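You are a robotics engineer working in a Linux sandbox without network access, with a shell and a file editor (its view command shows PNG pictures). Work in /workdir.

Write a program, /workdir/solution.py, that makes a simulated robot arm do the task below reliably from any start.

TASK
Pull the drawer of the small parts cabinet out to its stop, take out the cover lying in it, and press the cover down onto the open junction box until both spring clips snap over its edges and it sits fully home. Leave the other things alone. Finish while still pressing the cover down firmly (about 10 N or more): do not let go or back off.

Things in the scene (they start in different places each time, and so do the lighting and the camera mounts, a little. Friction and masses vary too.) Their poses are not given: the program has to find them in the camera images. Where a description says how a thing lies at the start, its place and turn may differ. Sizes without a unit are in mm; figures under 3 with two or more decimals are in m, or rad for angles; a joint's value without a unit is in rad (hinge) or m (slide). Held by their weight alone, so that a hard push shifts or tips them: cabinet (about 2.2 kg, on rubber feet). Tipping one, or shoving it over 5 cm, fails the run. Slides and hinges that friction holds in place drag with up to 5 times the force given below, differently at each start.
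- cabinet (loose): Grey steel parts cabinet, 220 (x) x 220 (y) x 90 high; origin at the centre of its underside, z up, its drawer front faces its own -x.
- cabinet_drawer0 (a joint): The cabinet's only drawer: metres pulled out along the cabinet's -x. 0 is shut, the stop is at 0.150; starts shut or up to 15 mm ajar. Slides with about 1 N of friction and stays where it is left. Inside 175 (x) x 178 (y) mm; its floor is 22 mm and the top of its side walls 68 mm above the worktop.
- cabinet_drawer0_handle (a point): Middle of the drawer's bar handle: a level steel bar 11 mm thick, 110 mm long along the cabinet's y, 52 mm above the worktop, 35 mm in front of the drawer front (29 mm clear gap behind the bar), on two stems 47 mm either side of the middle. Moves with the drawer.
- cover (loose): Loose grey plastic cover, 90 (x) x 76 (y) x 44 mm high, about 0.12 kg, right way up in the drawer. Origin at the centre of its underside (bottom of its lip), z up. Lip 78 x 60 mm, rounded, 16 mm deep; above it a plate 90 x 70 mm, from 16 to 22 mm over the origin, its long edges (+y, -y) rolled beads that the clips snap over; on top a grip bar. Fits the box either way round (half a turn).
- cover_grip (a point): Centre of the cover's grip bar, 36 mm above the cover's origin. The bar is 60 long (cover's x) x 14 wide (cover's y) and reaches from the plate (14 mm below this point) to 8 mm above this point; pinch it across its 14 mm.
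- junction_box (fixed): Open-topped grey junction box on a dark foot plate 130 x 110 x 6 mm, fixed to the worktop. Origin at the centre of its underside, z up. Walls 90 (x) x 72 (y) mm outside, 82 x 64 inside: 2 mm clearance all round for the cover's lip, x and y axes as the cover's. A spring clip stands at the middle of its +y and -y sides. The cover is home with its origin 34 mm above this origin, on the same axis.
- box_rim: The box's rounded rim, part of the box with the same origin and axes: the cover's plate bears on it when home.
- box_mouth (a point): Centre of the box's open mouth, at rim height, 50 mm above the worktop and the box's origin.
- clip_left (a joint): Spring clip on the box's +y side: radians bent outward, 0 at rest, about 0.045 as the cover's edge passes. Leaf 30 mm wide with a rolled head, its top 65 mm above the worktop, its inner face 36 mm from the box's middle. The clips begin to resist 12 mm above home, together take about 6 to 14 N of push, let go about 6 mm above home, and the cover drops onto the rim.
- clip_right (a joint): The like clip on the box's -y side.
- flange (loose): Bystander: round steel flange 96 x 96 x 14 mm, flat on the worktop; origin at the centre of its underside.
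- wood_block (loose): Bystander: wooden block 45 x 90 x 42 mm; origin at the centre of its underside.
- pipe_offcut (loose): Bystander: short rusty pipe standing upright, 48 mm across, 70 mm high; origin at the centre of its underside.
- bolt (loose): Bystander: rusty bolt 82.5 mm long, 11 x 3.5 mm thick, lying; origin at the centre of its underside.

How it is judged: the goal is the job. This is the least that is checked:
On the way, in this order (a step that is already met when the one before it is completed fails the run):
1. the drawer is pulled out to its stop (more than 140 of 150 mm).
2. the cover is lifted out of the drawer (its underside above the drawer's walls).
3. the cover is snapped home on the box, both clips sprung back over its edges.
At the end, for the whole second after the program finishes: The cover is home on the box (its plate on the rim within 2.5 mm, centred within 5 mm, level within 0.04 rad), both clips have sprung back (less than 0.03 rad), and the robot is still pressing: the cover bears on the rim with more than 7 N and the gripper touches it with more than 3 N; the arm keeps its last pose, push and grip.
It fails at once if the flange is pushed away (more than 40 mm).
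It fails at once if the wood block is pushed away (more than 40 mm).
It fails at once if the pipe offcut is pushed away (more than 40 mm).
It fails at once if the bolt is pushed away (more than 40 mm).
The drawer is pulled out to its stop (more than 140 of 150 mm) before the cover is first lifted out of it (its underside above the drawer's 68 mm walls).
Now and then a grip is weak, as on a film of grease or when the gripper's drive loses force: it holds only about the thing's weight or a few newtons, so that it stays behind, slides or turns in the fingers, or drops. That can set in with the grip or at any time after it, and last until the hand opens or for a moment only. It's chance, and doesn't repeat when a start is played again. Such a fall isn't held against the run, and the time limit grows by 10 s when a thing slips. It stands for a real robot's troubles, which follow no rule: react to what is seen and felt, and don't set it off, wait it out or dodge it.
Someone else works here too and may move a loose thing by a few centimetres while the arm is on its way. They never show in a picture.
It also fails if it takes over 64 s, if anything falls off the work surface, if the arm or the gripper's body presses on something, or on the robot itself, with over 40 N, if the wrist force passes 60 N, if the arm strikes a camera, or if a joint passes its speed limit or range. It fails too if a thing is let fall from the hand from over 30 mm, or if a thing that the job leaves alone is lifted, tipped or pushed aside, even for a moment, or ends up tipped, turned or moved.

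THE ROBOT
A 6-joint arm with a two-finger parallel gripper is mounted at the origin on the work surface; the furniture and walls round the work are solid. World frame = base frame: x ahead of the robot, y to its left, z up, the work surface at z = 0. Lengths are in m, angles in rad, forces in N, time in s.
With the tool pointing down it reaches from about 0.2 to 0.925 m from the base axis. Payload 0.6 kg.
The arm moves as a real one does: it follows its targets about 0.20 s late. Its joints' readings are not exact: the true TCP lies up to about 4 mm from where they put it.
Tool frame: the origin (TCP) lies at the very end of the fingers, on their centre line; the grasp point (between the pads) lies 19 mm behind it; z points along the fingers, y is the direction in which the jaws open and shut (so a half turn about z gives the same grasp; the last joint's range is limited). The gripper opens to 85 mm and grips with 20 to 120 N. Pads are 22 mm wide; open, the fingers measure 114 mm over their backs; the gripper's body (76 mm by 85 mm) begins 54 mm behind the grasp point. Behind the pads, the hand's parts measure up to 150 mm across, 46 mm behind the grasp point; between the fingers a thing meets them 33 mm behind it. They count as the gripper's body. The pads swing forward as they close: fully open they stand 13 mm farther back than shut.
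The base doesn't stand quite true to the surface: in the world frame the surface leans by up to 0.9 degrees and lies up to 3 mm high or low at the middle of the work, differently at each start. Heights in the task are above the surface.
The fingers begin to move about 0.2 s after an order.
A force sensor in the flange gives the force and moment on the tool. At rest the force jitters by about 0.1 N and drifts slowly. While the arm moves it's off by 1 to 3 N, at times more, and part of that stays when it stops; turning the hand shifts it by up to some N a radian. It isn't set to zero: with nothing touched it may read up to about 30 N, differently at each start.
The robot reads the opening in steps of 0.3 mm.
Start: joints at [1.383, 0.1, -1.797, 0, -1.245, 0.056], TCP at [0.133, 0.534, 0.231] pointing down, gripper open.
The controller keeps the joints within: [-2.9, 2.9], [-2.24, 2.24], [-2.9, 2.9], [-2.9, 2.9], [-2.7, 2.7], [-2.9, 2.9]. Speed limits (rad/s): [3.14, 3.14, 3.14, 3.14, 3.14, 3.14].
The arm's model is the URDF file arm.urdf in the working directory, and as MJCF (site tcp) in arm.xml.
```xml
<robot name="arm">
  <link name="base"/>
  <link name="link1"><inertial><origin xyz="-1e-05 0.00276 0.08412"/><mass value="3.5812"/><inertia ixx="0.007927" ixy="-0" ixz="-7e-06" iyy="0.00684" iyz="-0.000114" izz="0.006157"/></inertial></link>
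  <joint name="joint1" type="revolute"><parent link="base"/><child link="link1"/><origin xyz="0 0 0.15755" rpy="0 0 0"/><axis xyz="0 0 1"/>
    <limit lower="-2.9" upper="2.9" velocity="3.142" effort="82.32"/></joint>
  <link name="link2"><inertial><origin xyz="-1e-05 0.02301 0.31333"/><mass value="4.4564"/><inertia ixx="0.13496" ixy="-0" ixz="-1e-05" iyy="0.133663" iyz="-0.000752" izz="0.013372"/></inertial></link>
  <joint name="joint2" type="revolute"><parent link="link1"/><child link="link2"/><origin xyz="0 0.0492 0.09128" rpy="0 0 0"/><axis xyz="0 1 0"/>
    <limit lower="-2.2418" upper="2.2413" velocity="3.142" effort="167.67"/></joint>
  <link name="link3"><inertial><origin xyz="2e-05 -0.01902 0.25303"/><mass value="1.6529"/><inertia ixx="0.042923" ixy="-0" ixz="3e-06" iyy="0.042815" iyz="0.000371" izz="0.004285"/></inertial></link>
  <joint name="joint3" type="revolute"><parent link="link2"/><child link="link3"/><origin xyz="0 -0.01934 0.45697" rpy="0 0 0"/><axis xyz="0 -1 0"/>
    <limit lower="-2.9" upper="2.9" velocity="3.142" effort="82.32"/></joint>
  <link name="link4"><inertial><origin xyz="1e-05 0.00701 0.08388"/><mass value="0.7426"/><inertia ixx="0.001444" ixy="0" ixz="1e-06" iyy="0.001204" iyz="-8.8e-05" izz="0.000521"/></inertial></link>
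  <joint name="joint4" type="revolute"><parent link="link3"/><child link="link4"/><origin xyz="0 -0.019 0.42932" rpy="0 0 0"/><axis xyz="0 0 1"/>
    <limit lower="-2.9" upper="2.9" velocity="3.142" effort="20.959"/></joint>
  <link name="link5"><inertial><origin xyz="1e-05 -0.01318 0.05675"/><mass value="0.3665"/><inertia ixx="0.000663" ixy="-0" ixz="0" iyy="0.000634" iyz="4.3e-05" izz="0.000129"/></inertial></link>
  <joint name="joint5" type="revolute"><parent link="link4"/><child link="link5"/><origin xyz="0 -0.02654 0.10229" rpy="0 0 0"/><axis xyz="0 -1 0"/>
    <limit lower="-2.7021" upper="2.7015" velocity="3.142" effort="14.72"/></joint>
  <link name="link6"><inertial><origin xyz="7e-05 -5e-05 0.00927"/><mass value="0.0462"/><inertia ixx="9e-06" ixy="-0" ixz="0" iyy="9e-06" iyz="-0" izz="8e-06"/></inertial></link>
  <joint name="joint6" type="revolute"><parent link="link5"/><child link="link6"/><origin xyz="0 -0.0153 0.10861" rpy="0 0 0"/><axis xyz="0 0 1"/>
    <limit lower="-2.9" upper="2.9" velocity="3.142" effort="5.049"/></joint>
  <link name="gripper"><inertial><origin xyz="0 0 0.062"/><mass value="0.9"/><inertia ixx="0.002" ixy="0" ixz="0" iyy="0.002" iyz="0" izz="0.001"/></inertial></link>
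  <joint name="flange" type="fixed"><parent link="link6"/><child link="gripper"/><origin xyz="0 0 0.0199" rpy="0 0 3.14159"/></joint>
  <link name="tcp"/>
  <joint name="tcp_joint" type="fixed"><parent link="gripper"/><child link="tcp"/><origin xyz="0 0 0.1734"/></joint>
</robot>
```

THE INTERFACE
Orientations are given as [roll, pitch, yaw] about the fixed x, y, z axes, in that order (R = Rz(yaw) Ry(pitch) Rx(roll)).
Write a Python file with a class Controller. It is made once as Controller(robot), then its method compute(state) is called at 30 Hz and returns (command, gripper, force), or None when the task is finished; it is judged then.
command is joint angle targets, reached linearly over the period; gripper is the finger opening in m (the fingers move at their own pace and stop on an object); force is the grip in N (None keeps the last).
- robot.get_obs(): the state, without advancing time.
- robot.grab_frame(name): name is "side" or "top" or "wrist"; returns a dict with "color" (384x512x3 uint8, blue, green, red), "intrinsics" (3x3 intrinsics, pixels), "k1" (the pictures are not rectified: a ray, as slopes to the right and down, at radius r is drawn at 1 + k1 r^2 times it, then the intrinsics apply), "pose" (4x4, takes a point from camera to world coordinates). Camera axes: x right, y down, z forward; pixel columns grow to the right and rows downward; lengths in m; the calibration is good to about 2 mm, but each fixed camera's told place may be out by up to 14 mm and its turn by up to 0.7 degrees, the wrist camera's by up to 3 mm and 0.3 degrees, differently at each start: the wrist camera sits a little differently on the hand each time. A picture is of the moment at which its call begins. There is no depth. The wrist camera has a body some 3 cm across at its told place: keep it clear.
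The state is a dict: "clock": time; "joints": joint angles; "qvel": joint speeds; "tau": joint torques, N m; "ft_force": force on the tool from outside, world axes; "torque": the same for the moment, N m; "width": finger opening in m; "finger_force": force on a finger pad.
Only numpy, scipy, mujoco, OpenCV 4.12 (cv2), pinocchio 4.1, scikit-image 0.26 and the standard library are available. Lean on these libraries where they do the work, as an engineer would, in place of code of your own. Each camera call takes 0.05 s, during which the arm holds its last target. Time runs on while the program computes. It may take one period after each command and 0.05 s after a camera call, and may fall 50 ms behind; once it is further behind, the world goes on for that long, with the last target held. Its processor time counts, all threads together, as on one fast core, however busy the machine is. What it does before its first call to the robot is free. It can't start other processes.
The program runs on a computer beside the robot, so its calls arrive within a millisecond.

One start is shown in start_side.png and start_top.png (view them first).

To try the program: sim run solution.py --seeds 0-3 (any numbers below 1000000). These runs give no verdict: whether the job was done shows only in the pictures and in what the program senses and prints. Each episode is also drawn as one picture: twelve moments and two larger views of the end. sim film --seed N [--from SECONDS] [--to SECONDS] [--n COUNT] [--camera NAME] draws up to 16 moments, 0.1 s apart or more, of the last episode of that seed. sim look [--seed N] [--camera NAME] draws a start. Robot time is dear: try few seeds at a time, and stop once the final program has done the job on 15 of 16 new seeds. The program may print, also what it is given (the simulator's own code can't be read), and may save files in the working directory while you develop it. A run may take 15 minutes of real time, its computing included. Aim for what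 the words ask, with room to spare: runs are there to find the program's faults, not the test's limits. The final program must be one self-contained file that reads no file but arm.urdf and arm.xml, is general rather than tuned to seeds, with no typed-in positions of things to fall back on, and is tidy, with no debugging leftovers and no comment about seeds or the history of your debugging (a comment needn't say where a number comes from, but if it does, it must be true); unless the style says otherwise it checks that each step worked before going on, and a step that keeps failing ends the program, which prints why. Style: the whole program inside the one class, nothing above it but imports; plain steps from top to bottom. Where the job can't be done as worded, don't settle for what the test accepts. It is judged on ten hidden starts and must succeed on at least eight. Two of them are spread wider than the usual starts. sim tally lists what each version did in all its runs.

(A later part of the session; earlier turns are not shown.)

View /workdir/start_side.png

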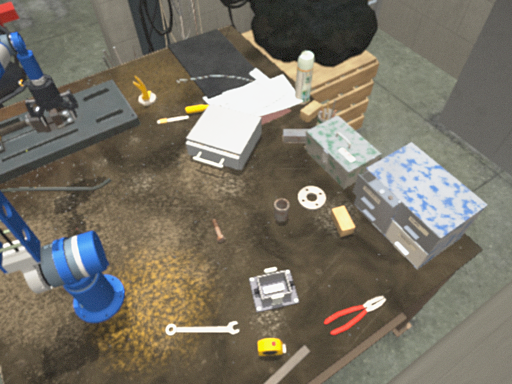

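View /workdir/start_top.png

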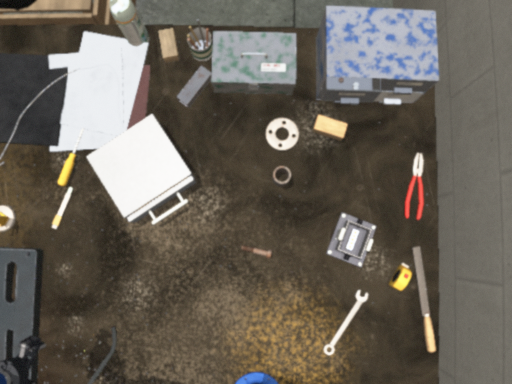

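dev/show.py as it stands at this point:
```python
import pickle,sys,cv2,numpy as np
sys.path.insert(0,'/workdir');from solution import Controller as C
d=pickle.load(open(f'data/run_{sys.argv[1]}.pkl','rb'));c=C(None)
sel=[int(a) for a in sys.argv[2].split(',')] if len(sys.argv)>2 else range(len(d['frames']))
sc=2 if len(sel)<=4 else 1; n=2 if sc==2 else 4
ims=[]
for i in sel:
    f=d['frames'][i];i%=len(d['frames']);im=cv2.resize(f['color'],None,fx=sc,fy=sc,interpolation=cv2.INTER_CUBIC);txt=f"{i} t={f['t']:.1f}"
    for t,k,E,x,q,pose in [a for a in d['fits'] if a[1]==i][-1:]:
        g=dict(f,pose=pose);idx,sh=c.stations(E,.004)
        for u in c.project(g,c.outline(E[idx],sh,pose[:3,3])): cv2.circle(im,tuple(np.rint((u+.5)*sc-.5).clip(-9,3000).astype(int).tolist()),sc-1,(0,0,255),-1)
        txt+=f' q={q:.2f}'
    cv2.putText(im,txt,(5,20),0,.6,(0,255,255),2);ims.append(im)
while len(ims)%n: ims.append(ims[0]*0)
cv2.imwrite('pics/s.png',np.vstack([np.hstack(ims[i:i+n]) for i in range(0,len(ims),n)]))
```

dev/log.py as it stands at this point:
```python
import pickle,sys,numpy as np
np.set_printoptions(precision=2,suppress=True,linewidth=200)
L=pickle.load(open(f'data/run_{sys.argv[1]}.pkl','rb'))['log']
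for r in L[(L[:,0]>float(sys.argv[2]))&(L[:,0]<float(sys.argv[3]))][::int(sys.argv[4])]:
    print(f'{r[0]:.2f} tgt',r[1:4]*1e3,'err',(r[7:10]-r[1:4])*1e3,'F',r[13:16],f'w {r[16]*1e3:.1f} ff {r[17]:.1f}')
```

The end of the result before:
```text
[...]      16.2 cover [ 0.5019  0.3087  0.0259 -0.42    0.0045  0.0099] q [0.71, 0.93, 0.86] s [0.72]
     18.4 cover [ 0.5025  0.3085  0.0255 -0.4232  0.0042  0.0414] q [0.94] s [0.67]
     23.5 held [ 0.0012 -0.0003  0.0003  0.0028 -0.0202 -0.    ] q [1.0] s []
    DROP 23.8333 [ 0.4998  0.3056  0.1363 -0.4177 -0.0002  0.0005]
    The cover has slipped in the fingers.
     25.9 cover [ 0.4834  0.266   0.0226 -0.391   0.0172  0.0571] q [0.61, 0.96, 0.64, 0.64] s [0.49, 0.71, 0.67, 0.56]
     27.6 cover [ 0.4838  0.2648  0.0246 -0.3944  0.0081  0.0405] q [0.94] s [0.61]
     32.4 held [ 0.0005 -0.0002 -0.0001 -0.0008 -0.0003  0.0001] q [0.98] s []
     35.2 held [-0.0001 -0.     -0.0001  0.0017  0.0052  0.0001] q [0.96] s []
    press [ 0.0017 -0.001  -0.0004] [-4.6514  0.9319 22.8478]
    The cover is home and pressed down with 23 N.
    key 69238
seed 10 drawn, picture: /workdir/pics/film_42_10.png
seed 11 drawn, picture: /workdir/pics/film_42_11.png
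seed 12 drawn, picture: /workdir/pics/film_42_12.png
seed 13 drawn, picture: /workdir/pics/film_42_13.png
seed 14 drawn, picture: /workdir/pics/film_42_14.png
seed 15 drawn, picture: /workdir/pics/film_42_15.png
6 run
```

```bash
cd /workdir; python3 dev/show.py 13025 8,9; cp pics/s.png pics/a.png; python3 dev/show.py 18177 9,10,11,12; python3 dev/log.py 93477 37.5 42 3
```

View /workdir/pics/a.png

View /workdir/pics/film_42_14.png

```text
37.52 tgt [ 508.28 -336.69  107.65] err [ 0.14 -0.04  4.4 ] F [ 0.29 -0.01  0.1 ] w 13.5 ff 23.2
37.62 tgt [ 508.28 -336.69  102.79] err [ 0.19 -0.09  7.85] F [ 0.11 -0.44 -0.12] w 13.5 ff 23.2
37.72 tgt [ 508.28 -336.69   97.05] err [ 0.17 -0.08 10.53] F [-0.1   0.23  0.29] w 13.5 ff 23.2
37.82 tgt [ 508.28 -336.69   91.31] err [ 0.08 -0.04 11.71] F [-0.36  0.03 -0.01] w 13.5 ff 23.2
37.92 tgt [ 508.28 -336.69   86.44] err [-0.01  0.02 11.19] F [ 0.38 -0.24 -0.86] w 13.5 ff 23.2
38.02 tgt [ 508.28 -336.69   83.19] err [-0.09  0.06  9.02] F [-0.04 -0.21 -1.02] w 13.5 ff 23.2
38.12 tgt [ 508.28 -336.69   82.05] err [-0.15  0.09  5.51] F [-0.34  0.49 -0.28] w 13.5 ff 23.2
38.22 tgt [ 508.28 -336.69   80.55] err [-0.16  0.1   3.83] F [ 0.   -0.18 -0.51] w 13.5 ff 23.2
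38.32 tgt [ 508.28 -336.69   79.05] err [-0.04  0.03  3.49] F [-0.33  0.31 -0.36] w 13.5 ff 23.2
38.42 tgt [ 508.28 -336.69   77.55] err [ 0.08 -0.04  3.5 ] F [-0.37  0.11  0.42] w 13.5 ff 23.2
38.52 tgt [ 508.28 -336.69   76.05] err [ 0.08 -0.04  3.47] F [ 0.21 -0.14 -0.02] w 13.5 ff 23.2
38.62 tgt [ 508.28 -336.69   74.55] err [ 0.06 -0.03  3.4 ] F [ 0.11  0.19 -0.33] w 13.5 ff 23.2
38.72 tgt [ 508.28 -336.69   73.05] err [ 0.03 -0.01  3.35] F [-0.03  0.11 -0.49] w 13.5 ff 23.2
38.82 tgt [ 508.28 -336.69   71.55] err [ 0.02 -0.01  3.32] F [-0.31 -0.09 -0.23] w 13.5 ff 23.2
38.92 tgt [ 508.28 -336.71   70.17] err [ 0.13 -0.43  3.58] F [-1.37 -2.29  3.04] w 13.5 ff 23.9
39.02 tgt [ 508.27 -336.71   69.24] err [ 0.46 -0.75  4.15] F [-1.6   0.39 10.58] w 13.5 ff 28.5
39.12 tgt [ 508.27 -336.71   68.41] err [ 0.89 -0.98  4.46] F [-1.41  1.29 10.59] w 13.5 ff 28.5
39.22 tgt [ 508.27 -336.71   67.64] err [ 1.24 -1.18  4.61] F [-1.09  1.38 11.01] w 13.5 ff 28.9
39.32 tgt [ 508.27 -336.71   66.87] err [ 1.52 -1.34  4.74] F [-0.91  1.14 10.86] w 13.8 ff 23.9
39.42 tgt [ 508.27 -336.71   66.1 ] err [ 1.67 -1.42  4.77] F [-0.68  1.59 10.92] w 13.8 ff 23.3
39.52 tgt [ 508.27 -336.7    65.24] err [ 1.68 -1.43  4.72] F [-0.17  1.8   9.58] w 13.8 ff 22.8
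39.62 tgt [ 508.27 -336.7    64.25] err [ 1.66 -1.41  4.6 ] F [0.45 0.95 7.25] w 13.8 ff 22.1
39.72 tgt [ 508.27 -336.7    63.08] err [ 1.46 -1.3   4.31] F [0.89 0.3  4.26] w 13.8 ff 19.7
39.82 tgt [ 508.27 -336.7    61.65] err [ 0.49 -0.76  3.42] F [ 0.37 -1.13 -0.47] w 13.8 ff 17.2
39.92 tgt [ 508.26 -336.73   60.68] err [-0.19 -0.33  3.19] F [-1.7   1.53 11.07] w 12.9 ff 47.7
40.02 tgt [ 508.2  -336.69   60.15] err [-0.12 -0.37  3.71] F [-3.01  2.58 16.02] w 12.9 ff 48.2
40.12 tgt [ 508.04 -336.58   59.9 ] err [ 0.05 -0.49  3.93] F [-4.69  3.67 19.65] w 12.9 ff 48.7
40.22 tgt [ 507.8  -336.42   59.8 ] err [ 0.3  -0.65  4.02] F [-5.82  4.38 20.68] w 12.9 ff 48.9
40.32 tgt [ 507.54 -336.28   59.7 ] err [ 0.84 -0.98  4.13] F [-5.55  3.36 20.2 ] w 12.9 ff 48.9
40.42 tgt [ 507.28 -336.17   59.63] err [ 1.17 -1.13  4.2 ] F [-5.95  3.44 21.66] w 12.9 ff 49.1
40.52 tgt [ 507.01 -336.06   59.7 ] err [ 1.44 -1.24  4.12] F [-5.96  3.38 23.78] w 12.9 ff 49.4
40.62 tgt [ 506.74 -335.94   59.83] err [ 1.71 -1.36  3.99] F [-5.84  3.23 23.66] w 12.9 ff 49.4
```

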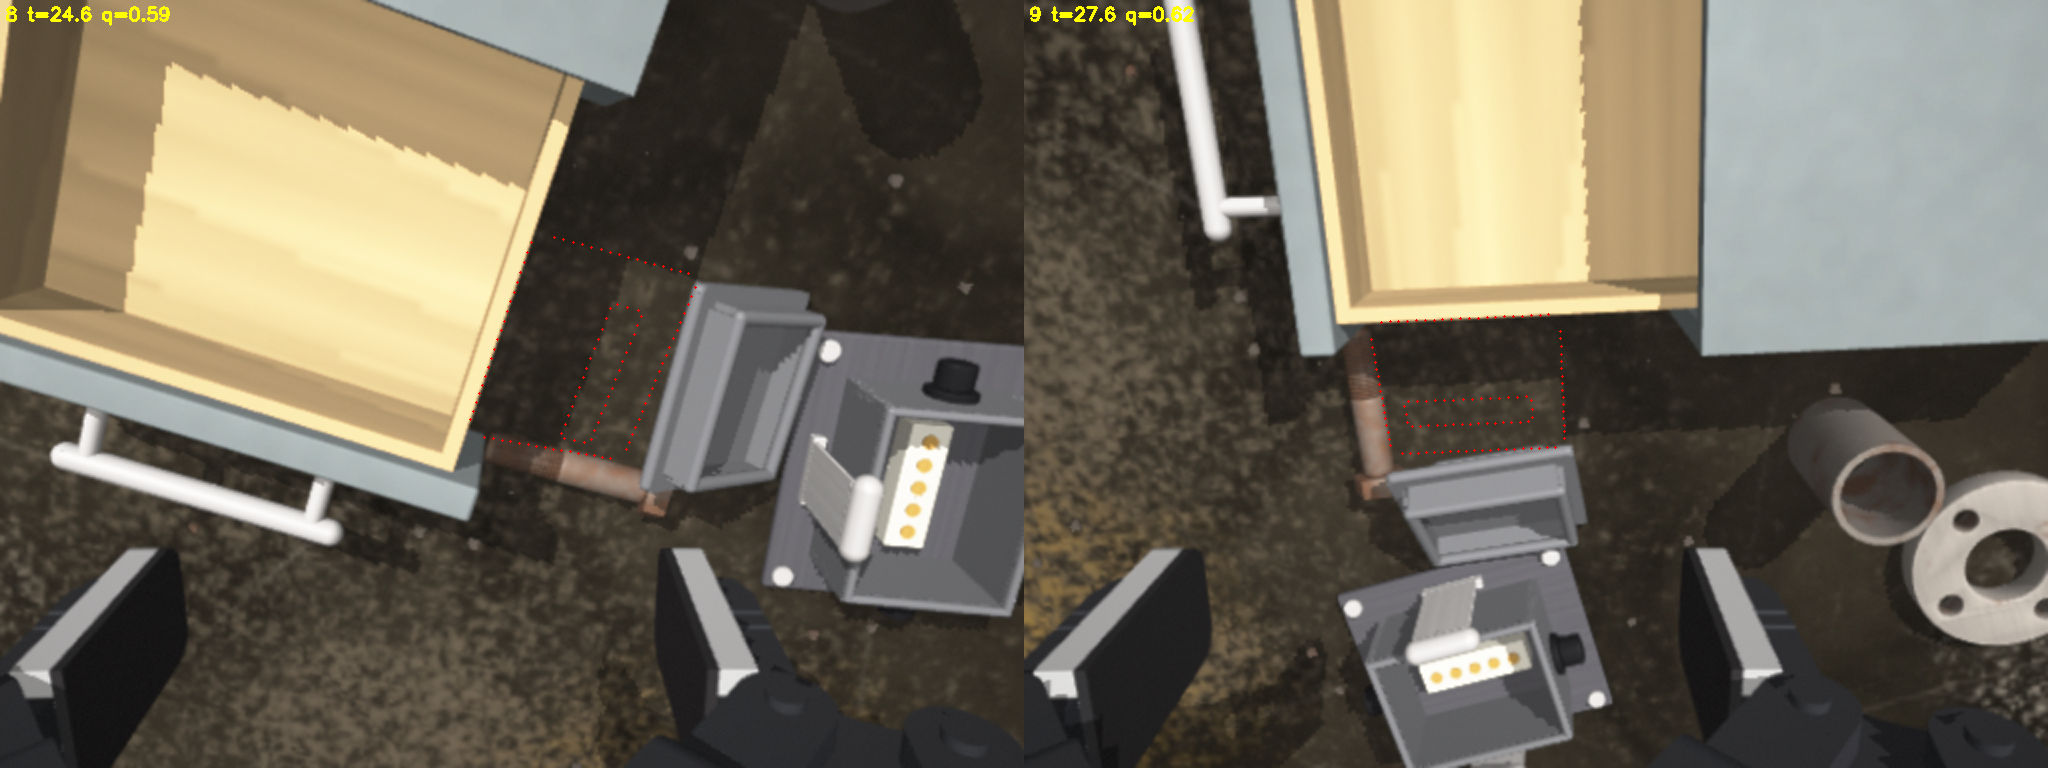

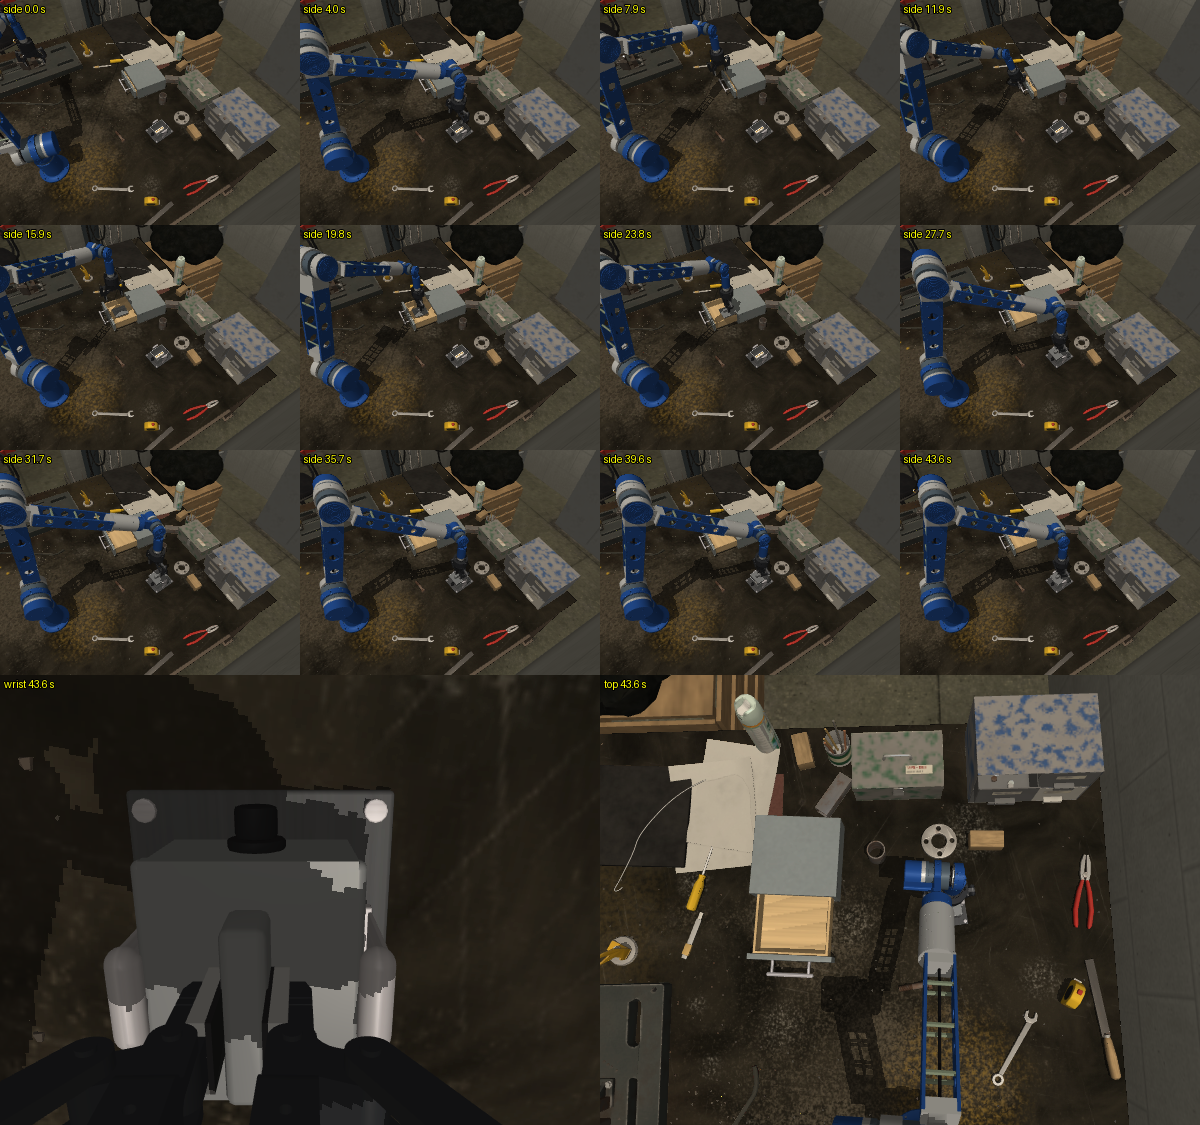

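```bash
cd /workdir; python3 dev/log.py 93477 31.2 37.5 5; python3 - <<'E'
import pickle,glob,numpy as np
for fn in sorted(glob.glob('data/run_*.pkl')):
    L=pickle.load(open(fn,'rb'))['log'];print(fn,L[-1,16:18],L[-100,16:18])
E
sim film --seed 12 --from 38.4 --to 41.6 --n 9 --camera wrist
```

View /workdir/pics/film_42_12.png

```text
31.22 tgt [448.42 352.07  43.93] err [ 0.02 -0.04  1.73] F [ 0.52 -0.14  0.2 ] w 34.1 ff 0.0
31.38 tgt [448.42 352.07  42.6 ] err [ 0.03 -0.04  1.74] F [ 0.39 -0.21  0.2 ] w 34.1 ff 0.0
31.55 tgt [448.46 352.02  44.05] err [ 0.  0. -1.] F [-0.59 -0.33  2.38] w 34.1 ff 1.2
31.72 tgt [448.46 352.02  44.05] err [ 0.01 -0.02 -1.09] F [-1.03 -0.43  4.65] w 34.1 ff 2.3
31.88 tgt [448.46 352.02  44.05] err [0.72 0.41 0.03] F [0.41 2.82 4.77] w 15.8 ff 4.1
32.05 tgt [448.46 352.02  44.05] err [0.77 0.42 0.12] F [1.22 0.01 4.98] w 13.2 ff 37.5
32.22 tgt [448.46 352.02  48.03] err [ 0.74  0.39 -3.88] F [1.76 0.72 4.4 ] w 13.5 ff 23.5
32.38 tgt [448.46 352.02  70.03] err [ -1.23  -1.12 -23.94] F [ 0.72  0.12 -2.06] w 13.5 ff 21.3
32.55 tgt [448.46 352.02 101.97] err [ -1.36  -1.23 -38.88] F [ 0.32 -0.28 -2.1 ] w 13.5 ff 21.3
32.72 tgt [448.46 352.02 129.51] err [ -0.07  -0.09 -36.8 ] F [ 0.25  0.15 -1.71] w 13.5 ff 21.3
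32.88 tgt [448.46 352.02 140.31] err [  0.3    0.23 -19.48] F [ 0.7  -0.29 -1.54] w 13.5 ff 22.3
33.05 tgt [448.46 352.02 140.31] err [ 0.4   0.32 -4.29] F [ 0.39 -0.84 -0.83] w 13.5 ff 23.1
33.22 tgt [448.46 352.02 140.31] err [-0.16 -0.17 -1.46] F [ 0.44 -0.53 -1.57] w 13.5 ff 23.1
33.38 tgt [448.48 351.83 140.31] err [-0.25  0.01 -0.82] F [ 0.35 -0.38 -1.62] w 13.5 ff 23.2
33.60 tgt [449.07 344.98 140.31] err [-0.64  6.88 -0.11] F [ 0.36  0.13 -1.91] w 13.5 ff 23.2
33.77 tgt [450.5  328.52 140.31] err [-1.44 18.44  0.4 ] F [ 0.84  0.25 -0.96] w 13.5 ff 23.2
33.93 tgt [452.73 302.94 140.31] err [-2.57 29.86  0.11] F [ 0.59 -0.12 -0.88] w 13.5 ff 23.2
34.10 tgt [455.68 268.95 140.31] err [-3.35 40.76  0.11] F [ 1.65  0.8  -1.72] w 13.5 ff 23.2
34.27 tgt [459.28 227.53 140.31] err [-3.97 50.68  0.17] F [ 1.06  0.36 -0.29] w 13.5 ff 23.1
34.43 tgt [463.42 179.85 140.31] err [-4.5  59.36  0.25] F [ 0.24  1.26 -0.58] w 13.5 ff 23.1
34.60 tgt [467.98 127.27 140.31] err [-4.91 66.39  0.31] F [ 1.2   0.03 -0.56] w 13.5 ff 23.1
34.77 tgt [472.85  71.28 140.31] err [-5.19 71.57  0.34] F [ 1.76  0.53 -1.15] w 13.5 ff 23.1
34.93 tgt [477.87  13.48 140.31] err [-5.34 74.77  0.35] F [ 0.15 -0.64 -0.18] w 13.5 ff 23.2
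35.10 tgt [482.9  -44.48 140.31] err [-5.46 75.85  0.37] F [ 1.21 -0.19 -1.38] w 13.5 ff 23.2
35.27 tgt [ 487.81 -100.95  140.31] err [-5.89 74.8   0.47] F [ 0.19 -0.65 -2.19] w 13.5 ff 23.2
35.43 tgt [ 492.44 -154.34  140.31] err [-5.61 71.6   0.6 ] F [ 1.03  0.4  -0.38] w 13.5 ff 23.2
35.60 tgt [ 496.68 -203.11  140.31] err [-5.37 66.27  0.65] F [ 1.59  0.07 -1.36] w 13.5 ff 23.2
35.77 tgt [ 500.39 -245.89  140.31] err [-5.02 58.94  0.68] F [ 0.73 -0.91 -1.14] w 13.5 ff 23.2
35.93 tgt [ 503.48 -281.45  140.31] err [-4.57 49.85  0.67] F [ 0.87 -0.33 -0.56] w 13.5 ff 23.2
36.10 tgt [ 505.86 -308.78  140.31] err [-4.   39.3   0.61] F [ 0.58 -0.77 -1.47] w 13.5 ff 23.2
36.27 tgt [ 507.45 -327.11  140.31] err [-2.95 27.72  0.5 ] F [ 1.35  0.49 -0.81] w 13.5 ff 23.2
36.43 tgt [ 508.21 -335.9   140.31] err [-1.5  15.6   0.16] F [ 1.52  0.35 -0.83] w 13.5 ff 23.2
36.60 tgt [ 508.28 -336.69  133.24] err [-0.42  4.86  7.  ] F [ 1.5  -0.27 -1.35] w 13.5 ff 23.2
36.77 tgt [ 508.28 -336.69  112.9 ] err [ 0.74  0.92 22.43] F [ 1.23  0.39 -0.37] w 13.5 ff 23.2
36.93 tgt [ 508.28 -336.69  112.05] err [0.1  0.64 7.07] F [ 1.32  0.69 -1.08] w 13.5 ff 23.2
37.10 tgt [ 508.28 -336.69  112.05] err [-0.14  0.47  1.03] F [ 0.8   0.24 -0.17] w 13.5 ff 23.2
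37.27 tgt [ 508.28 -336.69  112.05] err [0.24 0.05 0.63] F [ 1.21 -0.16 -0.14] w 13.5 ff 23.2
37.48 tgt [ 508.28 -336.69  108.95] err [ 0.13 -0.02  3.29] F [0.17 0.09 0.28] w 13.5 ff 23.2
data/run_13025.pkl [0.084916 0.      ] [0.084916 0.      ]
data/run_1506.pkl [1.31560000e-02 4.85398516e+01] [0.034086 0.      ]
data/run_15246.pkl [1.28570000e-02 6.30305336e+01] [1.28570000e-02 5.96268493e+01]
data/run_16698.pkl [1.28570000e-02 6.26409137e+01] [1.28570000e-02 5.94542724e+01]
data/run_18177.pkl [1.31560000e-02 4.64261752e+01] [1.31560000e-02 4.57101506e+01]
data/run_18732.pkl [1.28570000e-02 6.33847386e+01] [1.28570000e-02 5.98986467e+01]
data/run_24086.pkl [1.28570000e-02 6.26477838e+01] [1.2857000e-02 5.9575544e+01]
data/run_30824.pkl [1.28570000e-02 6.29053974e+01] [1.28570000e-02 5.93391341e+01]
data/run_69238.pkl [1.31560000e-02 4.55759147e+01] [1.31560000e-02 4.21884924e+01]
data/run_77216.pkl [1.28570000e-02 6.53094863e+01] [1.28570000e-02 6.04056131e+01]
data/run_83323.pkl [1.31560000e-02 4.89846412e+01] [1.3156000e-02 4.4601433e+01]
data/run_86372.pkl [1.28570000e-02 6.47691458e+01] [1.28570000e-02 6.06017328e+01]
data/run_88215.pkl [1.28570000e-02 6.47752453e+01] [1.28570000e-02 6.11269533e+01]
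data/run_88649.pkl [1.28570000e-02 6.37725143e+01] [1.28570000e-02 6.02934605e+01]
data/run_93477.pkl [1.28570000e-02 4.93498439e+01] [1.3455000e-02 2.3153346e+01]
data/run_93873.pkl [1.28570000e-02 6.42951325e+01] [1.28570000e-02 6.03790634e+01]
picture: /workdir/pics/part_0_12.png
```

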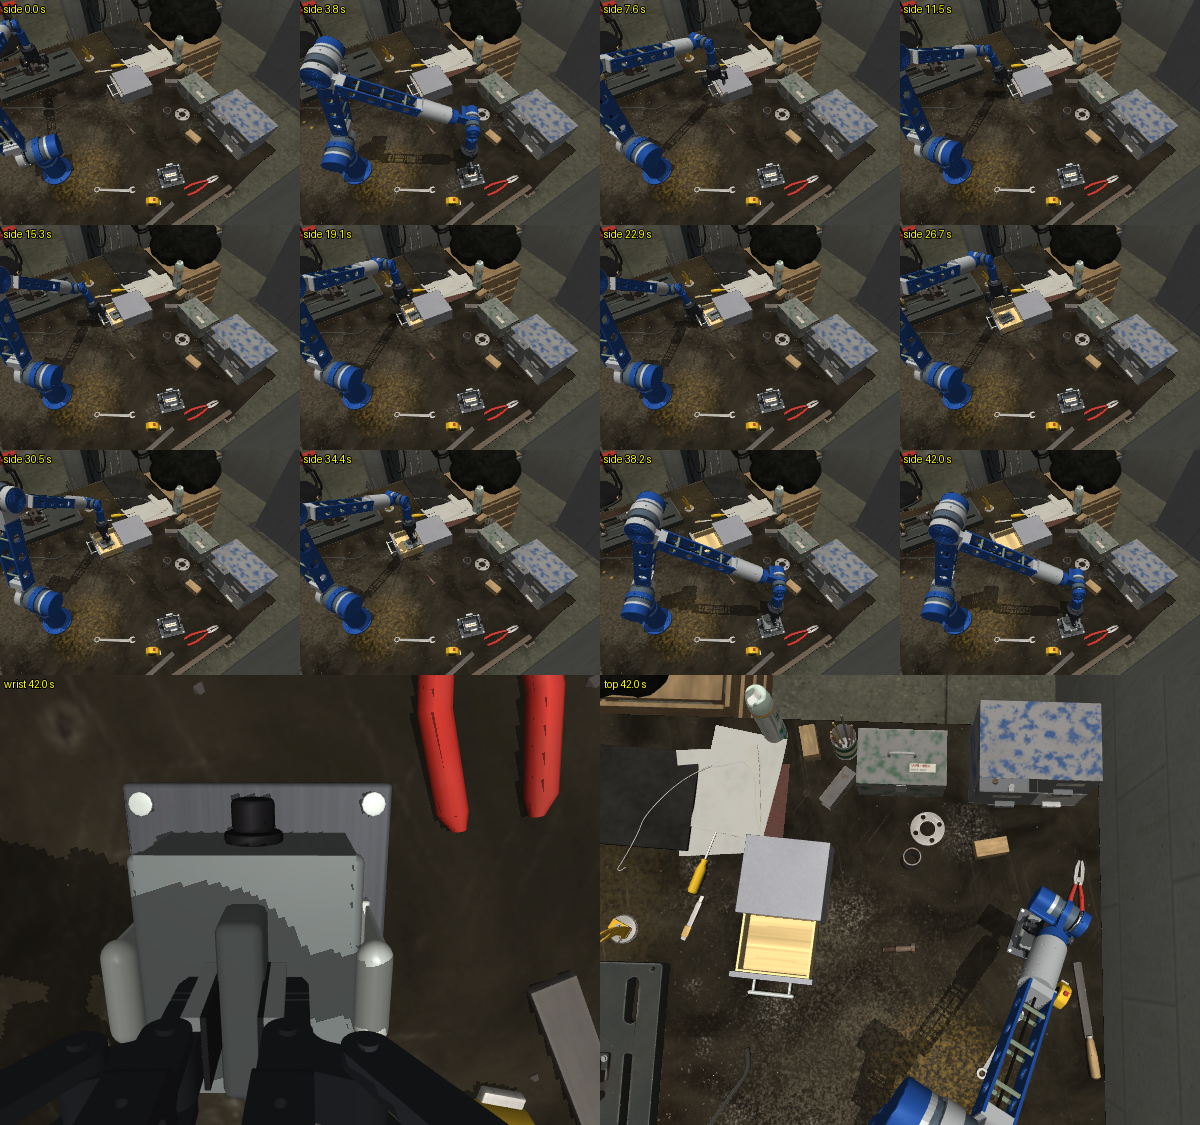

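View /workdir/pics/part_0_12.png

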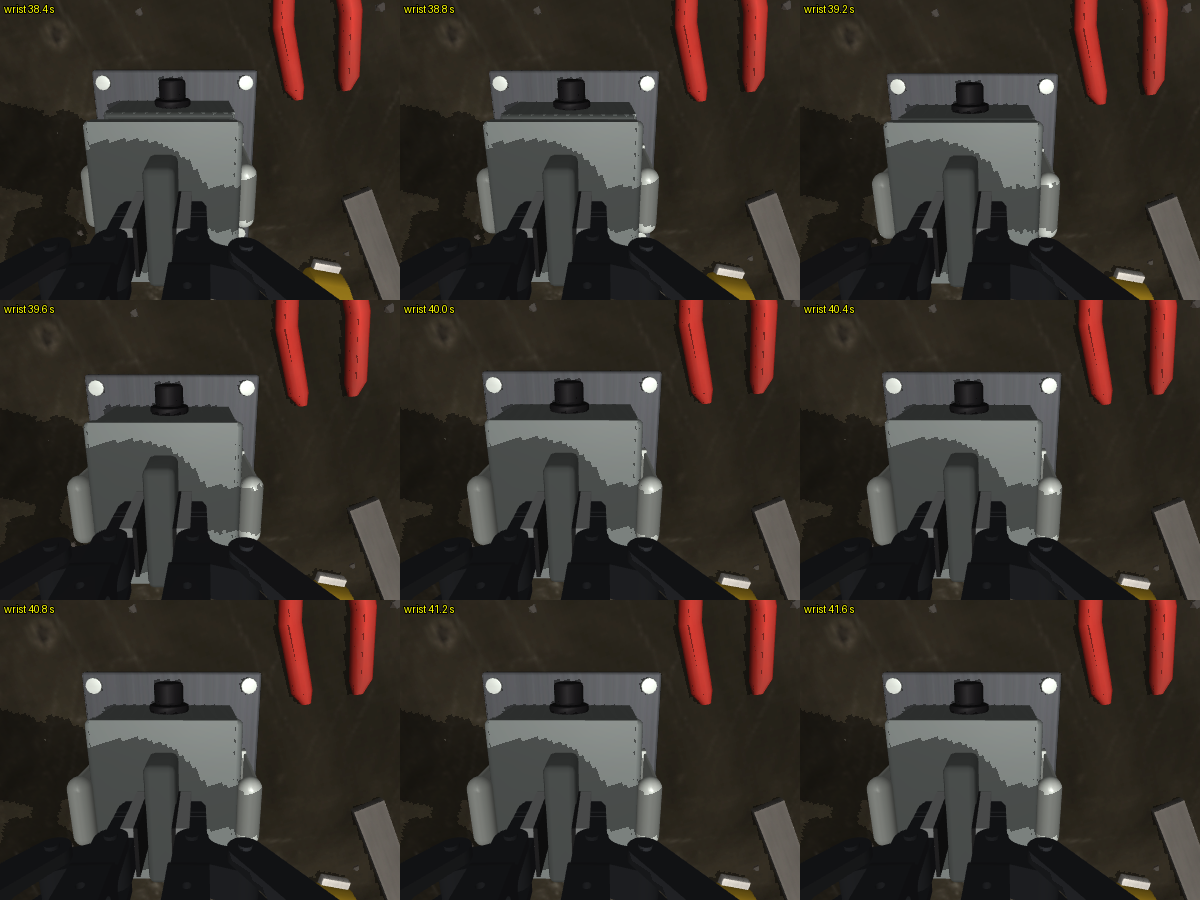

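```bash
cd /workdir; python3 dev/log.py 1506 22.3 27 3; echo; python3 dev/log.py 1506 35.6 39.5 4
```

```text
22.31 tgt [510.52 206.98 136.39] err [-0.4   0.01 -1.14] F [ 0.41  0.17 -2.11] w 13.2 ff 43.8
22.46 tgt [510.52 206.98 134.61] err [-0.28  0.07  1.16] F [ 0.72  0.24 -2.11] w 13.2 ff 43.8
22.56 tgt [510.52 206.98 125.89] err [-0.23  0.09  9.97] F [ 0.58  0.08 -2.04] w 13.2 ff 43.8
22.66 tgt [510.52 206.98 112.11] err [ 0.92  0.64 22.21] F [ 0.63  0.13 -1.27] w 13.2 ff 43.8
22.76 tgt [510.52 206.98  96.96] err [ 1.09  0.67 29.44] F [ 0.94  0.36 -0.72] w 13.2 ff 43.8
22.86 tgt [510.52 206.98  84.51] err [ 0.56  0.33 29.  ] F [-0.42  0.4  -1.09] w 13.2 ff 43.8
22.96 tgt [510.52 206.98  78.08] err [ 0.01 -0.   21.31] F [ 0.49  0.17 -2.04] w 13.2 ff 43.8
23.06 tgt [510.52 206.98  77.64] err [-0.41 -0.25 10.12] F [ 0.65  0.17 -1.44] w 13.2 ff 43.8
23.16 tgt [510.52 206.98  77.64] err [-0.54 -0.32  3.61] F [ 0.58 -0.16 -2.01] w 13.2 ff 43.8
23.26 tgt [510.52 206.98  77.64] err [-0.14 -0.13  1.45] F [ 0.59 -0.27 -2.02] w 13.2 ff 43.8
23.36 tgt [510.52 206.98  76.64] err [0.21 0.03 1.94] F [-0.02 -0.16  0.2 ] w 13.2 ff 43.8
23.46 tgt [510.52 206.98  75.14] err [0.33 0.09 3.02] F [ 0.1  -0.26  0.18] w 13.2 ff 43.8
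23.56 tgt [510.52 206.98  73.64] err [0.29 0.07 3.43] F [0.37 0.46 0.43] w 13.2 ff 43.8
23.66 tgt [510.52 206.98  72.14] err [0.16 0.01 3.42] F [0.45 0.36 0.33] w 13.2 ff 43.8
23.76 tgt [510.52 206.98  70.64] err [ 0.07 -0.03  3.33] F [0.75 0.46 0.1 ] w 13.2 ff 43.8
23.86 tgt [510.52 206.98  69.14] err [ 0.04 -0.05  3.29] F [0.34 0.36 0.49] w 13.2 ff 43.8
23.96 tgt [510.52 206.98  67.64] err [ 0.03 -0.05  3.27] F [0.26 0.76 0.57] w 13.2 ff 43.8
24.06 tgt [510.52 206.98  66.14] err [ 0.03 -0.05  3.27] F [ 0.05 -0.03  0.16] w 13.2 ff 43.8
24.16 tgt [510.52 206.98  64.64] err [ 0.03 -0.05  3.27] F [0.28 0.35 0.18] w 13.2 ff 43.8
24.26 tgt [510.52 206.98  63.14] err [ 0.01 -0.02  3.27] F [0.79 0.25 0.81] w 13.2 ff 43.8
24.36 tgt [510.52 206.98  61.64] err [ 0.01 -0.02  3.27] F [0.6  0.19 0.45] w 13.2 ff 43.8
24.46 tgt [510.52 206.98  60.14] err [ 0.01 -0.02  3.27] F [0.57 0.33 0.77] w 13.2 ff 43.8
24.56 tgt [510.52 206.98  58.64] err [ 0.01 -0.02  3.27] F [0.38 0.42 0.37] w 13.2 ff 43.8
24.66 tgt [510.52 206.98  57.14] err [ 0.01 -0.02  3.27] F [0.67 0.43 0.62] w 13.2 ff 43.8
24.76 tgt [510.52 206.98  55.64] err [ 0.01 -0.02  3.27] F [0.35 0.56 0.77] w 13.2 ff 43.8
24.86 tgt [510.52 206.98  54.14] err [ 0.01 -0.02  3.27] F [0.43 0.35 0.36] w 13.2 ff 43.8
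24.96 tgt [510.52 206.98  52.64] err [ 0.01 -0.02  3.27] F [0.53 0.16 0.44] w 13.2 ff 43.8
25.06 tgt [510.52 206.98  51.14] err [ 0.01 -0.02  3.27] F [0.2  0.14 0.21] w 13.2 ff 43.8
25.16 tgt [510.52 206.98  49.64] err [ 0.01 -0.02  3.27] F [ 0.13  0.39 -0.24] w 13.2 ff 43.8
25.26 tgt [510.52 206.98  48.14] err [ 0.01 -0.02  3.27] F [ 0.37 -0.32 -0.08] w 13.2 ff 43.8
25.36 tgt [510.52 206.98  47.14] err [ 0.01 -0.03  2.78] F [-0.04 -0.26  2.71] w 13.2 ff 44.3
25.46 tgt [510.52 206.98  47.14] err [0.13 0.03 2.54] F [-2.89 -0.86 12.26] w 13.2 ff 45.9
25.56 tgt [510.52 206.98  47.14] err [0.5  0.19 2.5 ] F [-3.23 -1.32 13.76] w 13.2 ff 46.3
25.66 tgt [510.52 206.98  47.14] err [0.95 0.15 2.01] F [-0.73 -1.86  7.18] w 26.3 ff 2.6
25.76 tgt [510.52 206.98  48.11] err [1.   0.17 0.38] F [-1.31 -2.31  8.09] w 34.1 ff 3.5
25.86 tgt [510.52 206.98  61.9 ] err [  0.98   0.15 -13.42] F [-0.32 -1.86  8.11] w 34.1 ff 3.4
25.96 tgt [510.52 206.98  87.1 ] err [ -0.44  -0.36 -36.74] F [0.14 0.38 0.25] w 34.1 ff 0.2
26.06 tgt [510.52 206.98 114.07] err [ -1.83  -0.94 -51.85] F [-0.08  0.99  0.9 ] w 34.1 ff 0.0
26.16 tgt [510.52 206.98 132.53] err [ -0.9   -0.51 -48.67] F [ 0.63 -0.23  1.2 ] w 34.1 ff 0.0
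26.26 tgt [510.38 206.92 136.9 ] err [  0.24   0.02 -29.66] F [-0.18 -0.05  1.77] w 34.1 ff 0.0
26.36 tgt [508.32 206.08 144.37] err [  2.91   1.15 -20.  ] F [-0.17  0.54  1.26] w 34.1 ff 0.0
26.46 tgt [504.23 204.42 159.21] err [  5.95   2.32 -25.47] F [-0.06  0.15  1.26] w 34.1 ff 0.0
26.56 tgt [499.   202.28 178.19] err [  8.36   3.12 -35.07] F [0.83 0.   0.51] w 47.2 ff 0.0
26.66 tgt [493.77 200.15 197.17] err [  9.88   3.6  -40.23] F [0.21 0.77 0.63] w 61.9 ff 0.0
26.76 tgt [489.68 198.48 212.02] err [  9.62   3.49 -37.77] F [-0.26 -0.07  1.26] w 75.9 ff 0.0
26.86 tgt [487.62 197.64 219.49] err [  7.31   2.58 -27.62] F [-1.35  0.04  0.71] w 84.9 ff 0.0
26.96 tgt [487.48 197.59 220.  ] err [  3.88   1.23 -13.85] F [-1.84  0.09  1.47] w 84.9 ff 0.0

35.68 tgt [530.68 -89.58 108.64] err [0.19 0.27 3.13] F [-0.56 -0.14 -1.46] w 13.2 ff 43.9
35.82 tgt [530.68 -89.58 100.39] err [ 0.38  0.12 10.06] F [-0.61 -0.12 -0.91] w 13.2 ff 43.9
35.95 tgt [530.68 -89.58 100.39] err [0.08 0.07 4.12] F [-0.94 -0.2  -1.86] w 13.2 ff 43.9
36.08 tgt [530.68 -89.58 100.39] err [-0.38  0.08  0.71] F [-0.53  0.12 -1.86] w 13.2 ff 43.9
36.22 tgt [530.68 -89.58  98.89] err [-0.02  0.04  1.74] F [0.07 0.11 0.14] w 13.2 ff 43.9
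36.35 tgt [530.68 -89.58  96.89] err [0.16 0.01 3.01] F [-0.11 -0.15  0.25] w 13.2 ff 43.9
36.48 tgt [530.68 -89.58  94.89] err [ 0.06 -0.03  3.24] F [-0.17 -0.17 -0.33] w 13.2 ff 43.9
36.62 tgt [530.68 -89.58  92.89] err [-0.01 -0.02  3.24] F [-0.01  0.05 -0.04] w 13.2 ff 43.9
36.75 tgt [530.68 -89.58  90.89] err [-0.01 -0.02  3.24] F [ 0.52 -0.21 -0.2 ] w 13.2 ff 43.9
36.88 tgt [530.68 -89.58  88.89] err [-0.   -0.02  3.25] F [-0.25 -0.31  0.15] w 13.2 ff 43.9
37.02 tgt [530.68 -89.58  86.89] err [ 0.   -0.02  3.27] F [ 0.09 -0.25 -0.04] w 13.2 ff 43.9
37.15 tgt [530.68 -89.58  84.89] err [ 0.   -0.02  3.27] F [-0.31 -0.04 -0.36] w 13.2 ff 43.9
37.28 tgt [530.68 -89.58  82.89] err [ 0.   -0.02  3.27] F [-0.53 -0.04  0.03] w 13.2 ff 43.9
37.42 tgt [530.68 -89.58  80.89] err [ 0.   -0.02  3.27] F [ 0.04  0.23 -0.58] w 13.2 ff 43.9
37.55 tgt [530.68 -89.58  78.89] err [ 0.   -0.02  3.27] F [ 0.21  0.06 -0.23] w 13.2 ff 43.9
37.68 tgt [530.68 -89.58  76.89] err [ 0.   -0.02  3.27] F [-0.05 -0.1  -0.9 ] w 13.2 ff 43.9
37.82 tgt [530.68 -89.58  74.89] err [ 0.   -0.03  3.27] F [-0.69  0.01 -0.49] w 13.2 ff 43.9
37.95 tgt [530.68 -89.58  72.89] err [ 0.   -0.06  3.28] F [ 0.22  0.73 -0.48] w 13.2 ff 43.9
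38.08 tgt [530.68 -89.58  70.89] err [ 0.   -0.06  3.28] F [-0.44 -0.11 -1.01] w 13.2 ff 43.9
38.22 tgt [530.68 -89.58  69.39] err [ 0.31 -0.42  3.13] F [ 0.03 -2.27  2.6 ] w 13.2 ff 44.4
38.35 tgt [530.68 -89.58  69.39] err [ 0.99 -0.97  2.14] F [-0.64 -1.73  6.46] w 13.2 ff 45.2
38.48 tgt [530.68 -89.58  69.39] err [ 1.19 -0.99  1.64] F [-0.12 -2.84  4.09] w 21.5 ff 1.7
38.62 tgt [530.68 -89.58  70.37] err [ 0.78 -0.4  -0.11] F [0.28 0.14 6.66] w 34.1 ff 2.9
38.75 tgt [530.68 -89.58  91.01] err [  0.62  -0.3  -20.67] F [1.53 0.02 2.84] w 34.1 ff 1.3
38.88 tgt [530.68 -89.58 121.92] err [ -2.79   0.16 -43.76] F [-0.2   0.24 -0.3 ] w 34.1 ff 0.0
39.02 tgt [530.68 -89.58 136.39] err [ -1.22   0.03 -33.58] F [0.06 0.37 0.96] w 34.1 ff 0.0
39.15 tgt [526.57 -88.88 150.22] err [  4.2   -0.72 -25.18] F [ 0.53 -0.47  1.03] w 34.1 ff 0.0
39.28 tgt [516.96 -87.25 182.56] err [ 11.04  -1.89 -43.15] F [-0.52 -0.1  -0.41] w 37.7 ff 0.0
39.42 tgt [508.21 -85.77 212.02] err [ 12.96  -2.23 -49.09] F [ 0.98  0.21 -0.42] w 57.1 ff 0.0
```

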